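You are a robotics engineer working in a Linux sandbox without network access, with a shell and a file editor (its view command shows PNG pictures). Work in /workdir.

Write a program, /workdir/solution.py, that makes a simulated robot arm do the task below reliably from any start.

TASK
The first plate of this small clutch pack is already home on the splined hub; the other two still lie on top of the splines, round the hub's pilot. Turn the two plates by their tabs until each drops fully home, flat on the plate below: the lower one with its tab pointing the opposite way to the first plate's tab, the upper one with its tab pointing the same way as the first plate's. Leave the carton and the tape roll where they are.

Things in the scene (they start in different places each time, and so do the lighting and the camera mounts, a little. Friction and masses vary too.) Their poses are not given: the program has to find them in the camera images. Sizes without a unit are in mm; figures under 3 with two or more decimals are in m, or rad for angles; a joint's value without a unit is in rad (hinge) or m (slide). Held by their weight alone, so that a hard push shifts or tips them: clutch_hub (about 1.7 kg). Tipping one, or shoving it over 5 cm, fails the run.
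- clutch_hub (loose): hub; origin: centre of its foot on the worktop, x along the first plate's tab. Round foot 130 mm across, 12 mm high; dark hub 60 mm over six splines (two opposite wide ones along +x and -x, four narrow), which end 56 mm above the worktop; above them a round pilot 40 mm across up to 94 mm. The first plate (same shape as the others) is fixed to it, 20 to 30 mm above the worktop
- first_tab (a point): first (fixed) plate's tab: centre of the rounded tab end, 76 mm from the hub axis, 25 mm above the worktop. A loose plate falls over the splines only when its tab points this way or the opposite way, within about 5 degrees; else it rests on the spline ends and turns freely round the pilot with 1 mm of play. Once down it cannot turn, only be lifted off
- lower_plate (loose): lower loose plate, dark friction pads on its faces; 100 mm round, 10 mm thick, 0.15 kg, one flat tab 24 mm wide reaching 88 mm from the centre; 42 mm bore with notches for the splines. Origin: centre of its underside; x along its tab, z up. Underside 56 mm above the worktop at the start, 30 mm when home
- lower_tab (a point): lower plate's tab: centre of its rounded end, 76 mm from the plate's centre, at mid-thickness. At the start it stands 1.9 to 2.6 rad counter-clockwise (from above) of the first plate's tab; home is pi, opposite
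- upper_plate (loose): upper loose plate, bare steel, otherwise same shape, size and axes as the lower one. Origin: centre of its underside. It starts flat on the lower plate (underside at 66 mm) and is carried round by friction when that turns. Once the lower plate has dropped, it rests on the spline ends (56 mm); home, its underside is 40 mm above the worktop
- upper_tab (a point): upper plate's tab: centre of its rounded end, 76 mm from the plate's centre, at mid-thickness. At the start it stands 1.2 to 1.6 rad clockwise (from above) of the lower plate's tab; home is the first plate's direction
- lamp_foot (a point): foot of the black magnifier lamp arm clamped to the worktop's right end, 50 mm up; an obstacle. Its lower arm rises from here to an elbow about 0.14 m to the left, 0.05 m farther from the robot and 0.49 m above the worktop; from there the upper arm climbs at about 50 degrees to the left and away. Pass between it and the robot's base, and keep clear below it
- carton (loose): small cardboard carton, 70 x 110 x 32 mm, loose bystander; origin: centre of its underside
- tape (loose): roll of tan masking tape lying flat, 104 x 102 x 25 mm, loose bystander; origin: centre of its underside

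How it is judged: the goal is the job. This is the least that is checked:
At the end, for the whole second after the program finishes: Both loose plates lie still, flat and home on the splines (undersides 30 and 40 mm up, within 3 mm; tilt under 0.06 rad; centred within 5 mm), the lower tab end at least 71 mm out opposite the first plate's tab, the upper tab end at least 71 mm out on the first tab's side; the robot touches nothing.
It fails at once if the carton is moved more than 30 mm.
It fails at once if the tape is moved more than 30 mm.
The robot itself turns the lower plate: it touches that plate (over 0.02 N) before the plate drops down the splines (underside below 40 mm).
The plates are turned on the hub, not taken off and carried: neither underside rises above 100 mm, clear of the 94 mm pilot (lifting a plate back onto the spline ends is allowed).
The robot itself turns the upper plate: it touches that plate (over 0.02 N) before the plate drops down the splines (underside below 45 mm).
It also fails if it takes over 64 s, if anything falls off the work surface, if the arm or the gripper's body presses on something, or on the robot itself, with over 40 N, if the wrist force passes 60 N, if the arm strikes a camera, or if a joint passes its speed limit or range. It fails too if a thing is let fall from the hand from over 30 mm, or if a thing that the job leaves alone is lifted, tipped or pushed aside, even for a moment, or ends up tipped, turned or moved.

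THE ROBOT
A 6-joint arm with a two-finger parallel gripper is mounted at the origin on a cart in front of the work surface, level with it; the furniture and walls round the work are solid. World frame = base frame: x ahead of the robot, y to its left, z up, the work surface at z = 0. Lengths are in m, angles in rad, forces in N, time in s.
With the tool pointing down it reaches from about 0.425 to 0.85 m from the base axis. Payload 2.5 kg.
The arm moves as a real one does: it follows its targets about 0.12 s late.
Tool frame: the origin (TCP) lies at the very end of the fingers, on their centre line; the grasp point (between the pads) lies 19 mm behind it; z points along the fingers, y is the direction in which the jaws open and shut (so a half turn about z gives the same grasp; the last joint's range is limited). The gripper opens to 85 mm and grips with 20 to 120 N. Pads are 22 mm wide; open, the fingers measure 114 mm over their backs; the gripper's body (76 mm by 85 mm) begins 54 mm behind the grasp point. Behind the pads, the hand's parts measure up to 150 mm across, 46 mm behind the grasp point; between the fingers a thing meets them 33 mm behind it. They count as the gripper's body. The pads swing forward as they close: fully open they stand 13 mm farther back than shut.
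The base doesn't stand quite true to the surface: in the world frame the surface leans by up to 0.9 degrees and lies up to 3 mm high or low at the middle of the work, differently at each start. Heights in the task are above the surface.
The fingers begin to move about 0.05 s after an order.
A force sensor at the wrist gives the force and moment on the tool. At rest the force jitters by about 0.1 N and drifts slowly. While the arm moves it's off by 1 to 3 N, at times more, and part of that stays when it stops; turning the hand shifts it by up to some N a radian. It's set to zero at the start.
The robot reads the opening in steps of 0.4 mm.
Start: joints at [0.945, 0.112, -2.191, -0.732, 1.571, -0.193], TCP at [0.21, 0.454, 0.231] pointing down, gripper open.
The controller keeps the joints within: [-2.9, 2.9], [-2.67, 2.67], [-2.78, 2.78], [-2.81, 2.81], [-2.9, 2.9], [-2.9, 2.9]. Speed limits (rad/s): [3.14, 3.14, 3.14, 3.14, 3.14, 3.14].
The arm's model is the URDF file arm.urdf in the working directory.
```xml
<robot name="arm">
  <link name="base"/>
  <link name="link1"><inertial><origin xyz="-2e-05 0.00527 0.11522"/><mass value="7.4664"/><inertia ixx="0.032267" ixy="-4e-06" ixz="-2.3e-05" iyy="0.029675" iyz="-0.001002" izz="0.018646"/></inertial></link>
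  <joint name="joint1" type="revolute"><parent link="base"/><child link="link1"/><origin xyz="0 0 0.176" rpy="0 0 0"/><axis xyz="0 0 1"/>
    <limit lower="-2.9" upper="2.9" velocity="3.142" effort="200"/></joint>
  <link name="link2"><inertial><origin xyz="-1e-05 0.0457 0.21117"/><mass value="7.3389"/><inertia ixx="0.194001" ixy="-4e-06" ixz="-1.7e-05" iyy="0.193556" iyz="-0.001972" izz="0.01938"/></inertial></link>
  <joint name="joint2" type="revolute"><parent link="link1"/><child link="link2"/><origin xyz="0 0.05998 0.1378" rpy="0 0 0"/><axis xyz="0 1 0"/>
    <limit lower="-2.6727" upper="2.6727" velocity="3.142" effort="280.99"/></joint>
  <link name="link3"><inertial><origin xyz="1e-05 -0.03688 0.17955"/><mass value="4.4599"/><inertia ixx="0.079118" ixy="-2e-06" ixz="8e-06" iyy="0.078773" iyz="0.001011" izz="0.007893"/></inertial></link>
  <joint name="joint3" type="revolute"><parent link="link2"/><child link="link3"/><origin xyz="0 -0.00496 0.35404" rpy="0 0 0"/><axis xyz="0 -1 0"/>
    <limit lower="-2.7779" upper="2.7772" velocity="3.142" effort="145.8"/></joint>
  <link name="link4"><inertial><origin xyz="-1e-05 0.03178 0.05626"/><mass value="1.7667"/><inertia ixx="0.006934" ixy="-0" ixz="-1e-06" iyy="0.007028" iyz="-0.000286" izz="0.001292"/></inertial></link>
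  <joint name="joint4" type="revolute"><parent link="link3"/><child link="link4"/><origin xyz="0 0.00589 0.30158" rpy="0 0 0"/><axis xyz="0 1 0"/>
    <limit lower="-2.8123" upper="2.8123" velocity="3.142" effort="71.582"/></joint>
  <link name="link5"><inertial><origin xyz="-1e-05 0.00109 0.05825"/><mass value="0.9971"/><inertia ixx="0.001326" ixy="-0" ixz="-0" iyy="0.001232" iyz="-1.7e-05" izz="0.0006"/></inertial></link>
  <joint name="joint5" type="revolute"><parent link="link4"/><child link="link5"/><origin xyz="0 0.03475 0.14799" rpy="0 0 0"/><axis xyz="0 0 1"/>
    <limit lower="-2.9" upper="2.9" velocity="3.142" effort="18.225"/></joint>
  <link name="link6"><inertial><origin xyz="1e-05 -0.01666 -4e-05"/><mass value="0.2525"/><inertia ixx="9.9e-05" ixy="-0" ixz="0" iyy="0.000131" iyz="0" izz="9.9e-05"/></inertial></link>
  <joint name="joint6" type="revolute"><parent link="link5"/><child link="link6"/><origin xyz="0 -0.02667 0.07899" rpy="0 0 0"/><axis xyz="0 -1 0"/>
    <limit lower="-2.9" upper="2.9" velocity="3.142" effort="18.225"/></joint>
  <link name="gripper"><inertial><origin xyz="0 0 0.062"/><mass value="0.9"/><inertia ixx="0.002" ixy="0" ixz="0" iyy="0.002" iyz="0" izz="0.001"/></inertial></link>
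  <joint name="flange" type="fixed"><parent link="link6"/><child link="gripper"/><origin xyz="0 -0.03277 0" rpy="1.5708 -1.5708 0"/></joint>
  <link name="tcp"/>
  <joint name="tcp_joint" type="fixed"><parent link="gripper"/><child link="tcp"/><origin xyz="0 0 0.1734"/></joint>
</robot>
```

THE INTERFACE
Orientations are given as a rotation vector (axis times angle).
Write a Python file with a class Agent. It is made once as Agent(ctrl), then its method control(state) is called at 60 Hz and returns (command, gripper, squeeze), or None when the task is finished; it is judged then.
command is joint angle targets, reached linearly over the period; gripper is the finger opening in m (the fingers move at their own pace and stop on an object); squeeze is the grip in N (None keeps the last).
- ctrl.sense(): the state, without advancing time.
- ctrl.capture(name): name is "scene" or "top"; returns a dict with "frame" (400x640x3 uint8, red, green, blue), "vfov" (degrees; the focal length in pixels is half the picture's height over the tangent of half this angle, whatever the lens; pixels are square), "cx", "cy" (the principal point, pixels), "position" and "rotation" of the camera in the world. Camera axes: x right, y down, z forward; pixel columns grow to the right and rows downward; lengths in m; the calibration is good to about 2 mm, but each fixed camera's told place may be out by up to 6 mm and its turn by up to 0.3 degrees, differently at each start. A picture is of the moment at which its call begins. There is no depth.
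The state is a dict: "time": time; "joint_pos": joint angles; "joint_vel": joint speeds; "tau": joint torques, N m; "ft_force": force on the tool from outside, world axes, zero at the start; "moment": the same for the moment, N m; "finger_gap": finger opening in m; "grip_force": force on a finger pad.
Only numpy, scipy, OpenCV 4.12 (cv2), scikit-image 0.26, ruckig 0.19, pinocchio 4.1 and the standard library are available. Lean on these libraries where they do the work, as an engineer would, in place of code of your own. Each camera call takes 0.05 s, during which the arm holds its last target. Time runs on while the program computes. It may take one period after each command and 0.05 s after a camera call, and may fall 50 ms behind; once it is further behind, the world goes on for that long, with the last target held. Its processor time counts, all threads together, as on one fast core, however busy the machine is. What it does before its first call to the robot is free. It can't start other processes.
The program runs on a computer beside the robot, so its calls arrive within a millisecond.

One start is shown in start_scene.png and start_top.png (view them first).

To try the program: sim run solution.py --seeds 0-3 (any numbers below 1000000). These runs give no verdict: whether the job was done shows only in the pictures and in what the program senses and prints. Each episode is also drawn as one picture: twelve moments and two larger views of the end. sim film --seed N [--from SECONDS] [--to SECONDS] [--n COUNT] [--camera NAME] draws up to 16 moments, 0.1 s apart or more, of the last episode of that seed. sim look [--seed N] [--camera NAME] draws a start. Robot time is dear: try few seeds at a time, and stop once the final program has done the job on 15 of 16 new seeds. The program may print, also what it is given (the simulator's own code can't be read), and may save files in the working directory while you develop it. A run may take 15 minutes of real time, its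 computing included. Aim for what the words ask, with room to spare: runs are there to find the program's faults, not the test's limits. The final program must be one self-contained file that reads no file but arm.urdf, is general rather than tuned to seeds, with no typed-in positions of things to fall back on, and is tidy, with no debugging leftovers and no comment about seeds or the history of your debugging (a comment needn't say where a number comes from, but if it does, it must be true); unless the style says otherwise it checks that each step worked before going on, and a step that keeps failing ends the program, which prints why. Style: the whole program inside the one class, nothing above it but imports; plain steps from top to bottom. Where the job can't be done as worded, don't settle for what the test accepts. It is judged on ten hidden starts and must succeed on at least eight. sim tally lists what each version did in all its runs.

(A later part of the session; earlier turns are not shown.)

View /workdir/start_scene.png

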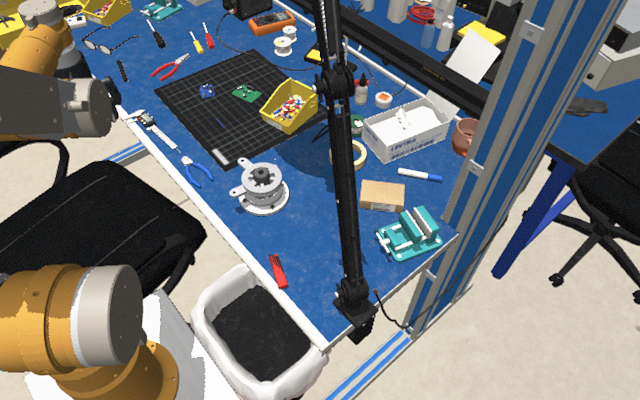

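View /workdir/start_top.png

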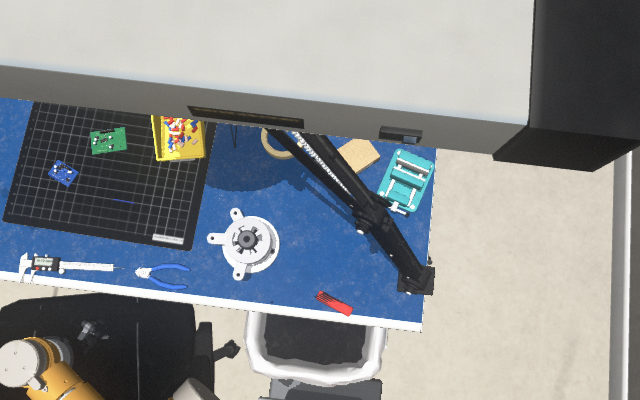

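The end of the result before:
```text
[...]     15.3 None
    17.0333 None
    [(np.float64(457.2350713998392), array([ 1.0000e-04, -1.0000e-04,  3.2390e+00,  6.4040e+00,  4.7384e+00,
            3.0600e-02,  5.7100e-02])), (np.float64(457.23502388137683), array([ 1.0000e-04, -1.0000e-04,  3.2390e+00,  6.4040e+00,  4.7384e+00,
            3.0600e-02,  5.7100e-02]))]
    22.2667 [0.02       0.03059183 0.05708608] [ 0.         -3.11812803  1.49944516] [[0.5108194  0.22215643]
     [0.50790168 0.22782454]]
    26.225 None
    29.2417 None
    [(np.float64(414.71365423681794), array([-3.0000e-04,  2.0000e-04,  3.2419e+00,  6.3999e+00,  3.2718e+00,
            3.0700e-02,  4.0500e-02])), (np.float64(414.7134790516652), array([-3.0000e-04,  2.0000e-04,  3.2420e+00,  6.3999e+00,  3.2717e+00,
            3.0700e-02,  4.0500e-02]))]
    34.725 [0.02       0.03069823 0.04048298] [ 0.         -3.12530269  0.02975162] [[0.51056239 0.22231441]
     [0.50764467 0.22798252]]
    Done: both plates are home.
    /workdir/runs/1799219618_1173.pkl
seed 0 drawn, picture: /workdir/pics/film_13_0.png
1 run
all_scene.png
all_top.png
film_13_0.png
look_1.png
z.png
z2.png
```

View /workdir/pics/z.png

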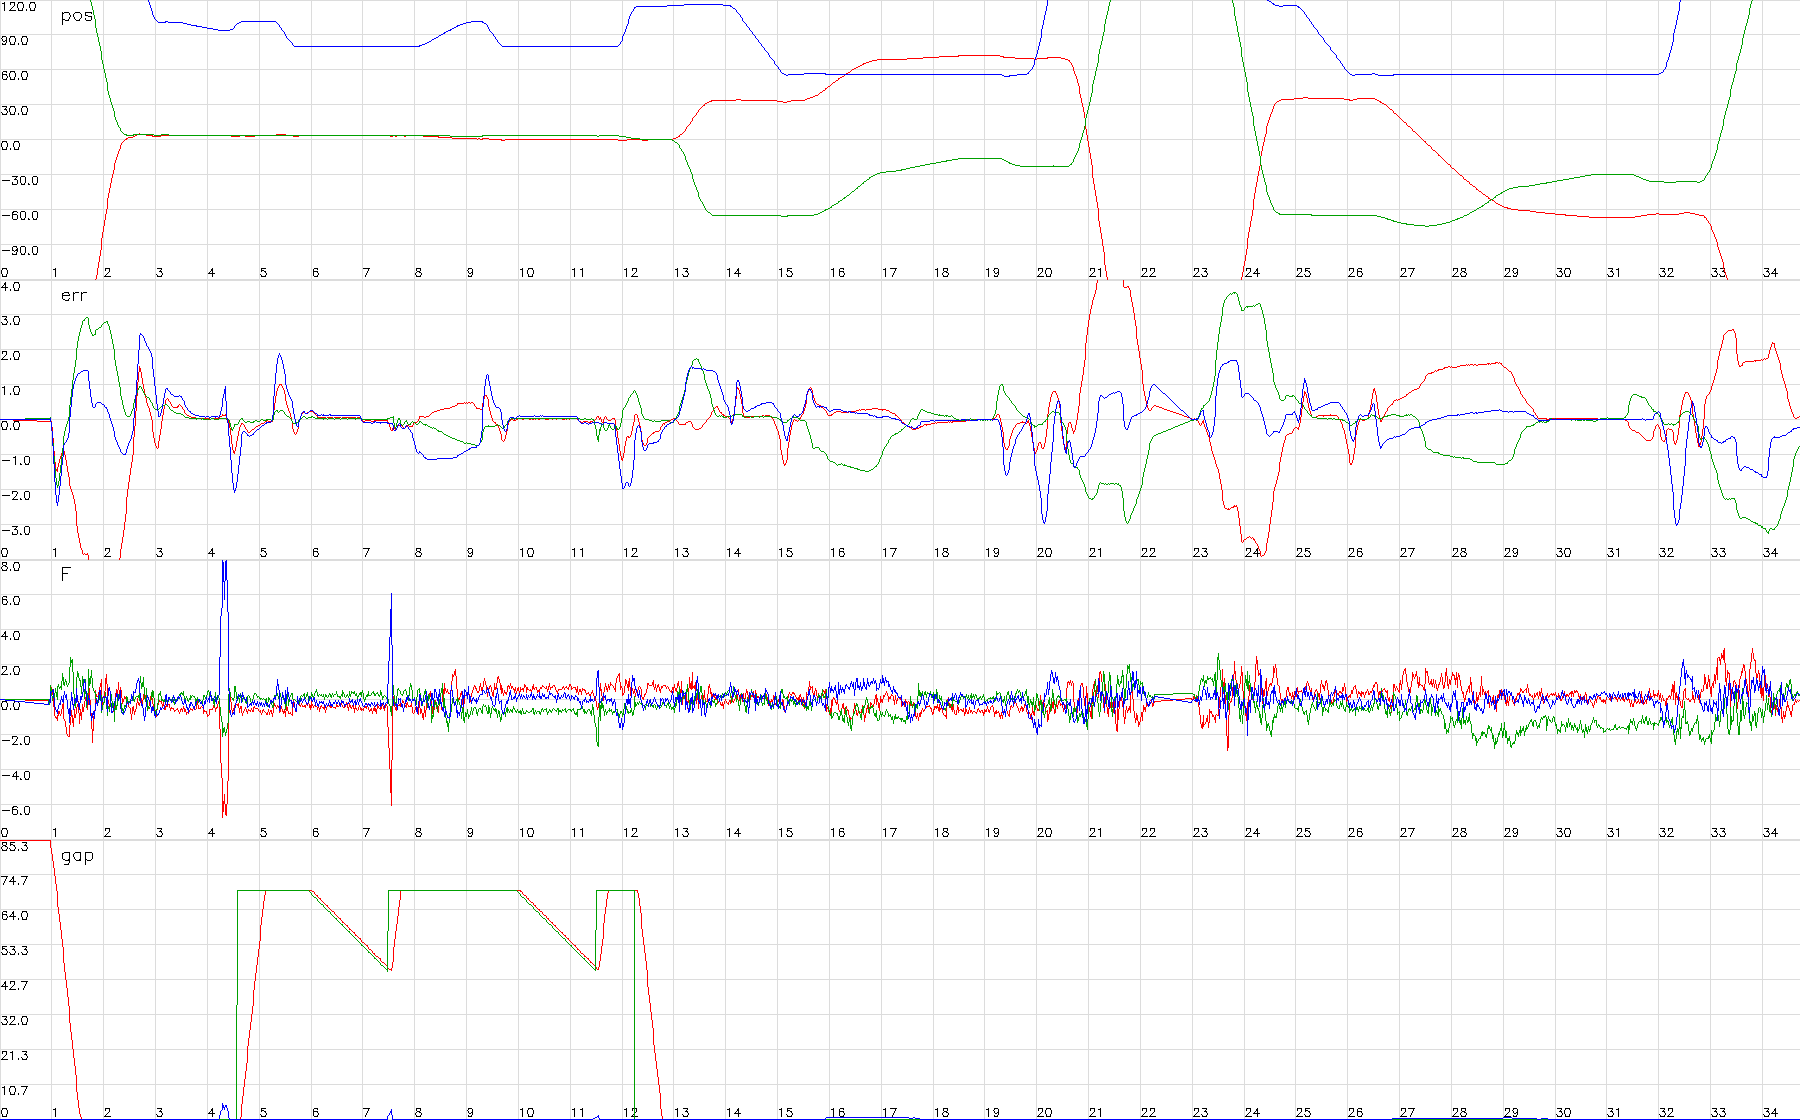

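View /workdir/pics/film_13_0.png

```bash
cd /workdir; python - <<'E'
import pickle,glob,numpy as np
np.set_printoptions(precision=2,suppress=True,linewidth=200)
d=pickle.load(open(sorted(glob.glob('runs/*'))[-1],'rb'));L=d['log'];print(d['hub']*1e3)
for a,b in((4.15,4.5),(7.35,7.65),(11.35,11.6)):
    M=L[(L[:,0]>a)&(L[:,0]<b)];print(np.c_[M[:,0],(M[:,5:8]-d['hub'])*1e3,M[:,9:12],M[:,12:14]*1e3,M[:,14]])
for a,b in((15.5,19.5),(26.5,31.5)):
    M=L[(L[:,0]>a)&(L[:,0]<b)][::8];print(np.c_[M[:,0],M[:,8],M[:,14]].T)
E
sim film --seed 0 --from 16.5 --to 19.5 --n 12 --camera scene
```

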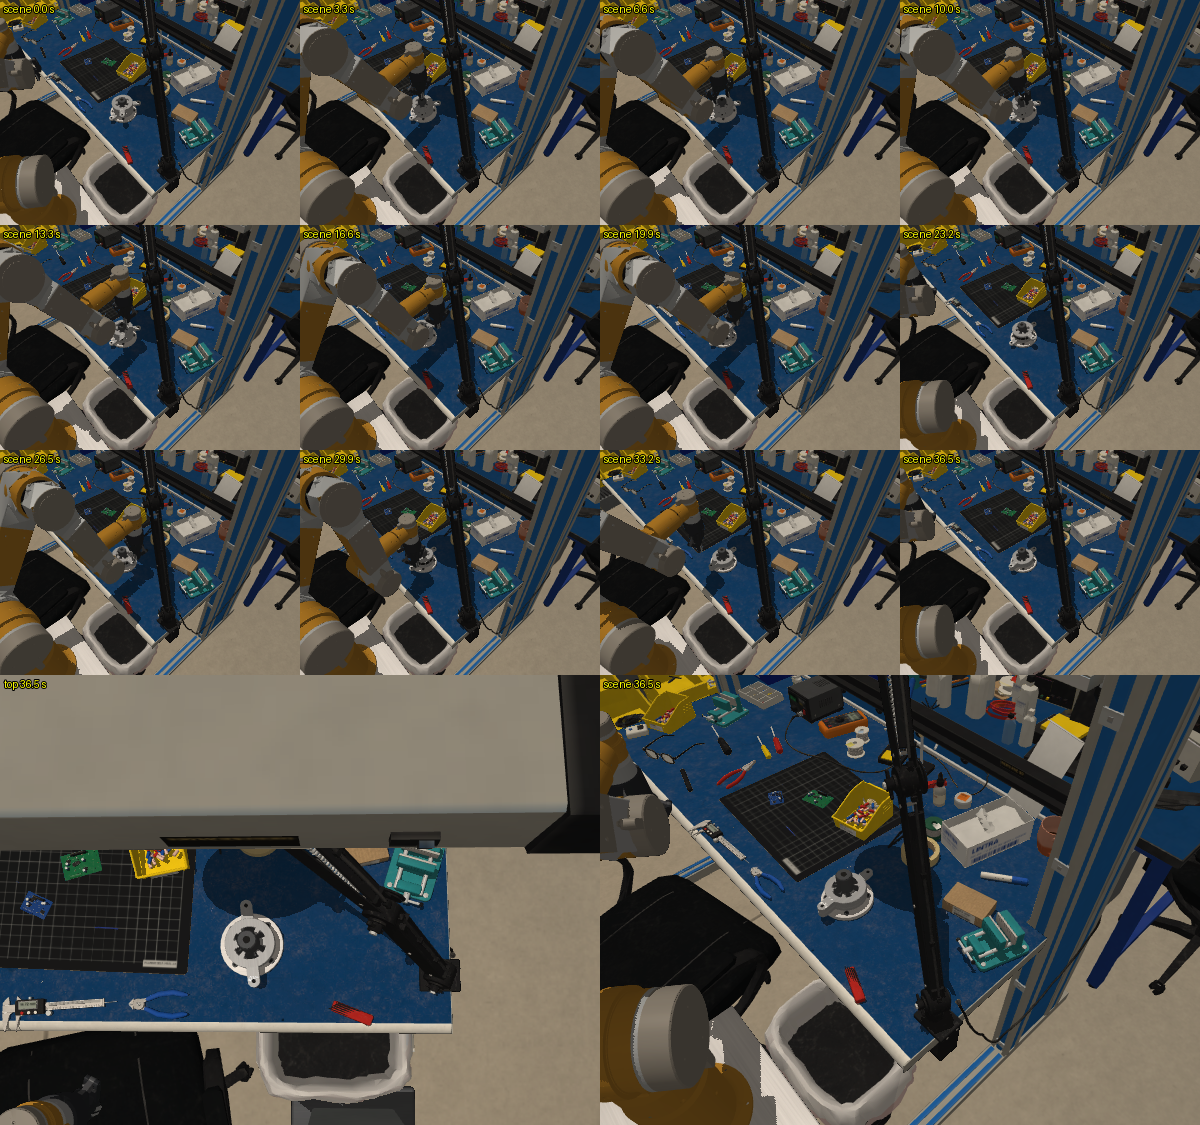

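```text
[505.97 221.62   3.79]
[[ 4.17  3.27  3.52 94.56 -0.68  0.05 -0.06  0.    0.    0.  ]
 [ 4.18  3.27  3.52 94.43 -0.48  0.02 -0.23  0.    0.    0.  ]
 [ 4.2   3.27  3.52 94.3  -0.45  0.24  0.17  0.    0.    0.  ]
 [ 4.22  3.27  3.52 94.16 -0.09  0.24  0.21  0.    0.    0.  ]
 [ 4.23  3.27  3.53 94.03 -0.32 -0.08  0.26  0.    0.    0.27]
 [ 4.25  3.34  3.53 94.   -3.05 -0.73  4.61 -0.    0.    2.12]
 [ 4.27  3.35  3.54 93.99 -4.26 -1.14  4.99 -0.    0.    2.58]
 [ 4.28  3.35  3.55 93.97 -4.77 -1.44  5.46  0.    0.    2.79]
 [ 4.3   3.39  3.55 93.96 -6.76 -2.11  9.23  0.    0.    4.66]
 [ 4.32  3.37  3.54 93.96 -6.19 -1.74  7.79  0.    0.    4.01]
 [ 4.33  3.36  3.54 93.97 -5.42 -1.59  5.75  0.    0.    2.84]
 [ 4.35  3.39  3.54 93.97 -6.51 -2.05  7.86  0.    0.    4.03]
 [ 4.37  3.37  3.53 93.96 -6.63 -1.8   8.08  0.    0.    4.24]
 [ 4.38  3.35  3.55 93.97 -5.34 -1.68  5.79  0.    0.    3.01]
 [ 4.4   3.34  3.54 93.99 -4.1  -1.05  4.28  0.    0.    2.18]
 [ 4.42  3.29  3.52 94.02 -1.28  0.01  1.46  0.    0.    0.93]
 [ 4.43  3.19  3.49 94.11 -0.26  0.65 -0.38  0.    0.    0.  ]
 [ 4.45  3.02  3.35 94.26  0.15  0.2  -0.83  0.    0.    0.  ]
 [ 4.47  2.75  3.27 94.5  -0.4   0.11 -0.97  0.    0.    0.  ]
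 [ 4.48  2.5   3.21 94.89 -0.79  0.08 -0.83  0.    0.    0.  ]]
[[ 7.37  3.22  3.52 79.92 -0.53  0.39 -0.37 48.24 47.07  0.  ]
 [ 7.38  3.22  3.52 79.92 -0.29 -0.02 -0.22 47.88 46.8   0.  ]
 [ 7.4   3.23  3.5  79.91 -0.43  0.11 -0.16 47.88 46.53  0.  ]
 [ 7.42  3.22  3.51 79.91 -0.66  0.26 -0.43 47.52 46.27  0.  ]
 [ 7.43  3.22  3.51 79.91 -0.4   0.18 -0.2  47.16 46.    0.  ]
 [ 7.45  3.21  3.52 79.9  -0.28  0.11 -0.15 46.8  45.73  0.  ]
 [ 7.47  3.21  3.53 79.91 -0.42 -0.04 -0.25 46.8  45.47  0.  ]
 [ 7.48  3.19  3.52 79.9  -0.85  0.26  0.16 46.44 45.2   0.34]
 [ 7.5   3.15  3.53 79.89 -2.21 -0.21  1.53 46.08 70.    0.98]
 [ 7.52  3.07  3.54 79.89 -3.35 -0.31  2.84 45.72 70.    1.5 ]
 [ 7.53  2.99  3.56 79.88 -4.59 -0.48  4.25 45.72 70.    2.1 ]
 [ 7.55  2.93  3.57 79.89 -6.06 -0.92  6.09 45.36 70.    2.84]
 [ 7.57  2.94  3.58 79.88 -0.85  0.17  0.18 46.8  70.    0.  ]
 [ 7.58  3.06  3.6  79.83  0.09  0.81 -0.1  48.96 70.    0.  ]
 [ 7.6   3.09  3.48 79.73  0.19  0.44 -0.34 51.12 70.    0.  ]
 [ 7.62  3.03  3.33 79.69 -0.23  0.1  -0.21 53.64 70.    0.  ]
 [ 7.63  2.95  3.25 79.69 -0.59 -0.36 -0.29 56.16 70.    0.  ]]
[[11.37  0.04  3.51 79.87  0.22 -0.59 -0.01 48.6  47.33  0.  ]
 [11.38  0.04  3.52 79.88  0.23 -0.69 -0.13 48.24 47.07  0.  ]
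 [11.4   0.05  3.52 79.89  0.28 -0.71  0.19 47.88 46.8   0.  ]
 [11.42  0.05  3.53 79.89  0.35 -0.91 -0.07 47.88 46.53  0.  ]
 [11.43  0.06  3.53 79.9   0.52 -0.28 -0.01 47.52 46.27  0.  ]
 [11.45  0.07  3.52 79.91  0.31 -0.5  -0.09 47.16 46.    0.02]
 [11.47  0.08  3.43 79.89  0.14 -1.27 -0.08 46.8  45.73  0.19]
 [11.48  0.11  3.32 79.9   0.05 -1.43  0.15 46.8  45.47  0.35]
 [11.5   0.14  3.21 79.92 -0.18 -1.73  0.23 46.44 70.    0.45]
 [11.52  0.14  3.1  79.9  -0.28 -2.19  0.86 46.08 70.    0.59]
 [11.53  0.19  2.98 79.91 -0.56 -2.66  1.58 45.72 70.    0.78]
 [11.55  0.2   2.88 79.91 -0.4  -2.67  1.66 45.72 70.    0.98]
 [11.57  0.12  3.23 79.89  0.03  0.64 -0.17 47.16 70.    0.  ]
 [11.58  0.16  3.2  79.88  0.91 -1.19 -0.19 49.32 70.    0.  ]]
[[15.52 15.65 15.78 15.92 16.05 16.18 16.32 16.45 16.58 16.72 16.85 16.98 17.12 17.25 17.38 17.52 17.65 17.78 17.92 18.05 18.18 18.32 18.45 18.58 18.72 18.85 18.98 19.12 19.25 19.38]
 [-0.78 -0.76 -0.71 -0.64 -0.56 -0.48 -0.4  -0.32 -0.24 -0.17 -0.11 -0.07 -0.06 -0.06 -0.04 -0.03 -0.01  0.    0.02  0.04  0.05  0.07  0.08  0.1   0.1   0.1   0.1   0.1   0.09  0.06]
 [ 0.    0.    0.    0.    0.4   0.41  0.38  0.39  0.4   0.4   0.4   0.43  0.46  0.46  0.43  0.43  0.31  0.    0.    0.    0.    0.    0.    0.    0.    0.    0.    0.    0.    0.  ]]
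[[26.51 26.64 26.77 26.91 27.04 27.18 27.31 27.44 27.57 27.71 27.84 27.98 28.11 28.24 28.38 28.51 28.64 28.77 28.91 29.04 29.18 29.31 29.44 29.57 29.71 29.84 29.98 30.11 30.24 30.38 30.51 30.64
  30.77 30.91 31.04 31.18 31.31 31.44]
 [-1.41 -1.44 -1.5  -1.58 -1.66 -1.74 -1.82 -1.9  -1.98 -2.06 -2.14 -2.22 -2.3  -2.38 -2.46 -2.54 -2.62 -2.7  -2.78 -2.84 -2.87 -2.88 -2.89 -2.9  -2.91 -2.93 -2.95 -2.96 -2.98 -2.99 -3.01 -3.03
  -3.04 -3.04 -3.04 -3.04 -3.04 -3.04]
 [ 0.    0.    0.    0.13  0.13  0.15  0.16  0.15  0.16  0.15  0.18  0.17  0.15  0.14  0.15  0.21  0.2   0.19  0.24  0.32  0.3   0.18  0.15  0.12  0.    0.06  0.    0.    0.    0.    0.    0.
   0.    0.    0.    0.    0.    0.  ]]
picture: /workdir/pics/part_0_0.png
```

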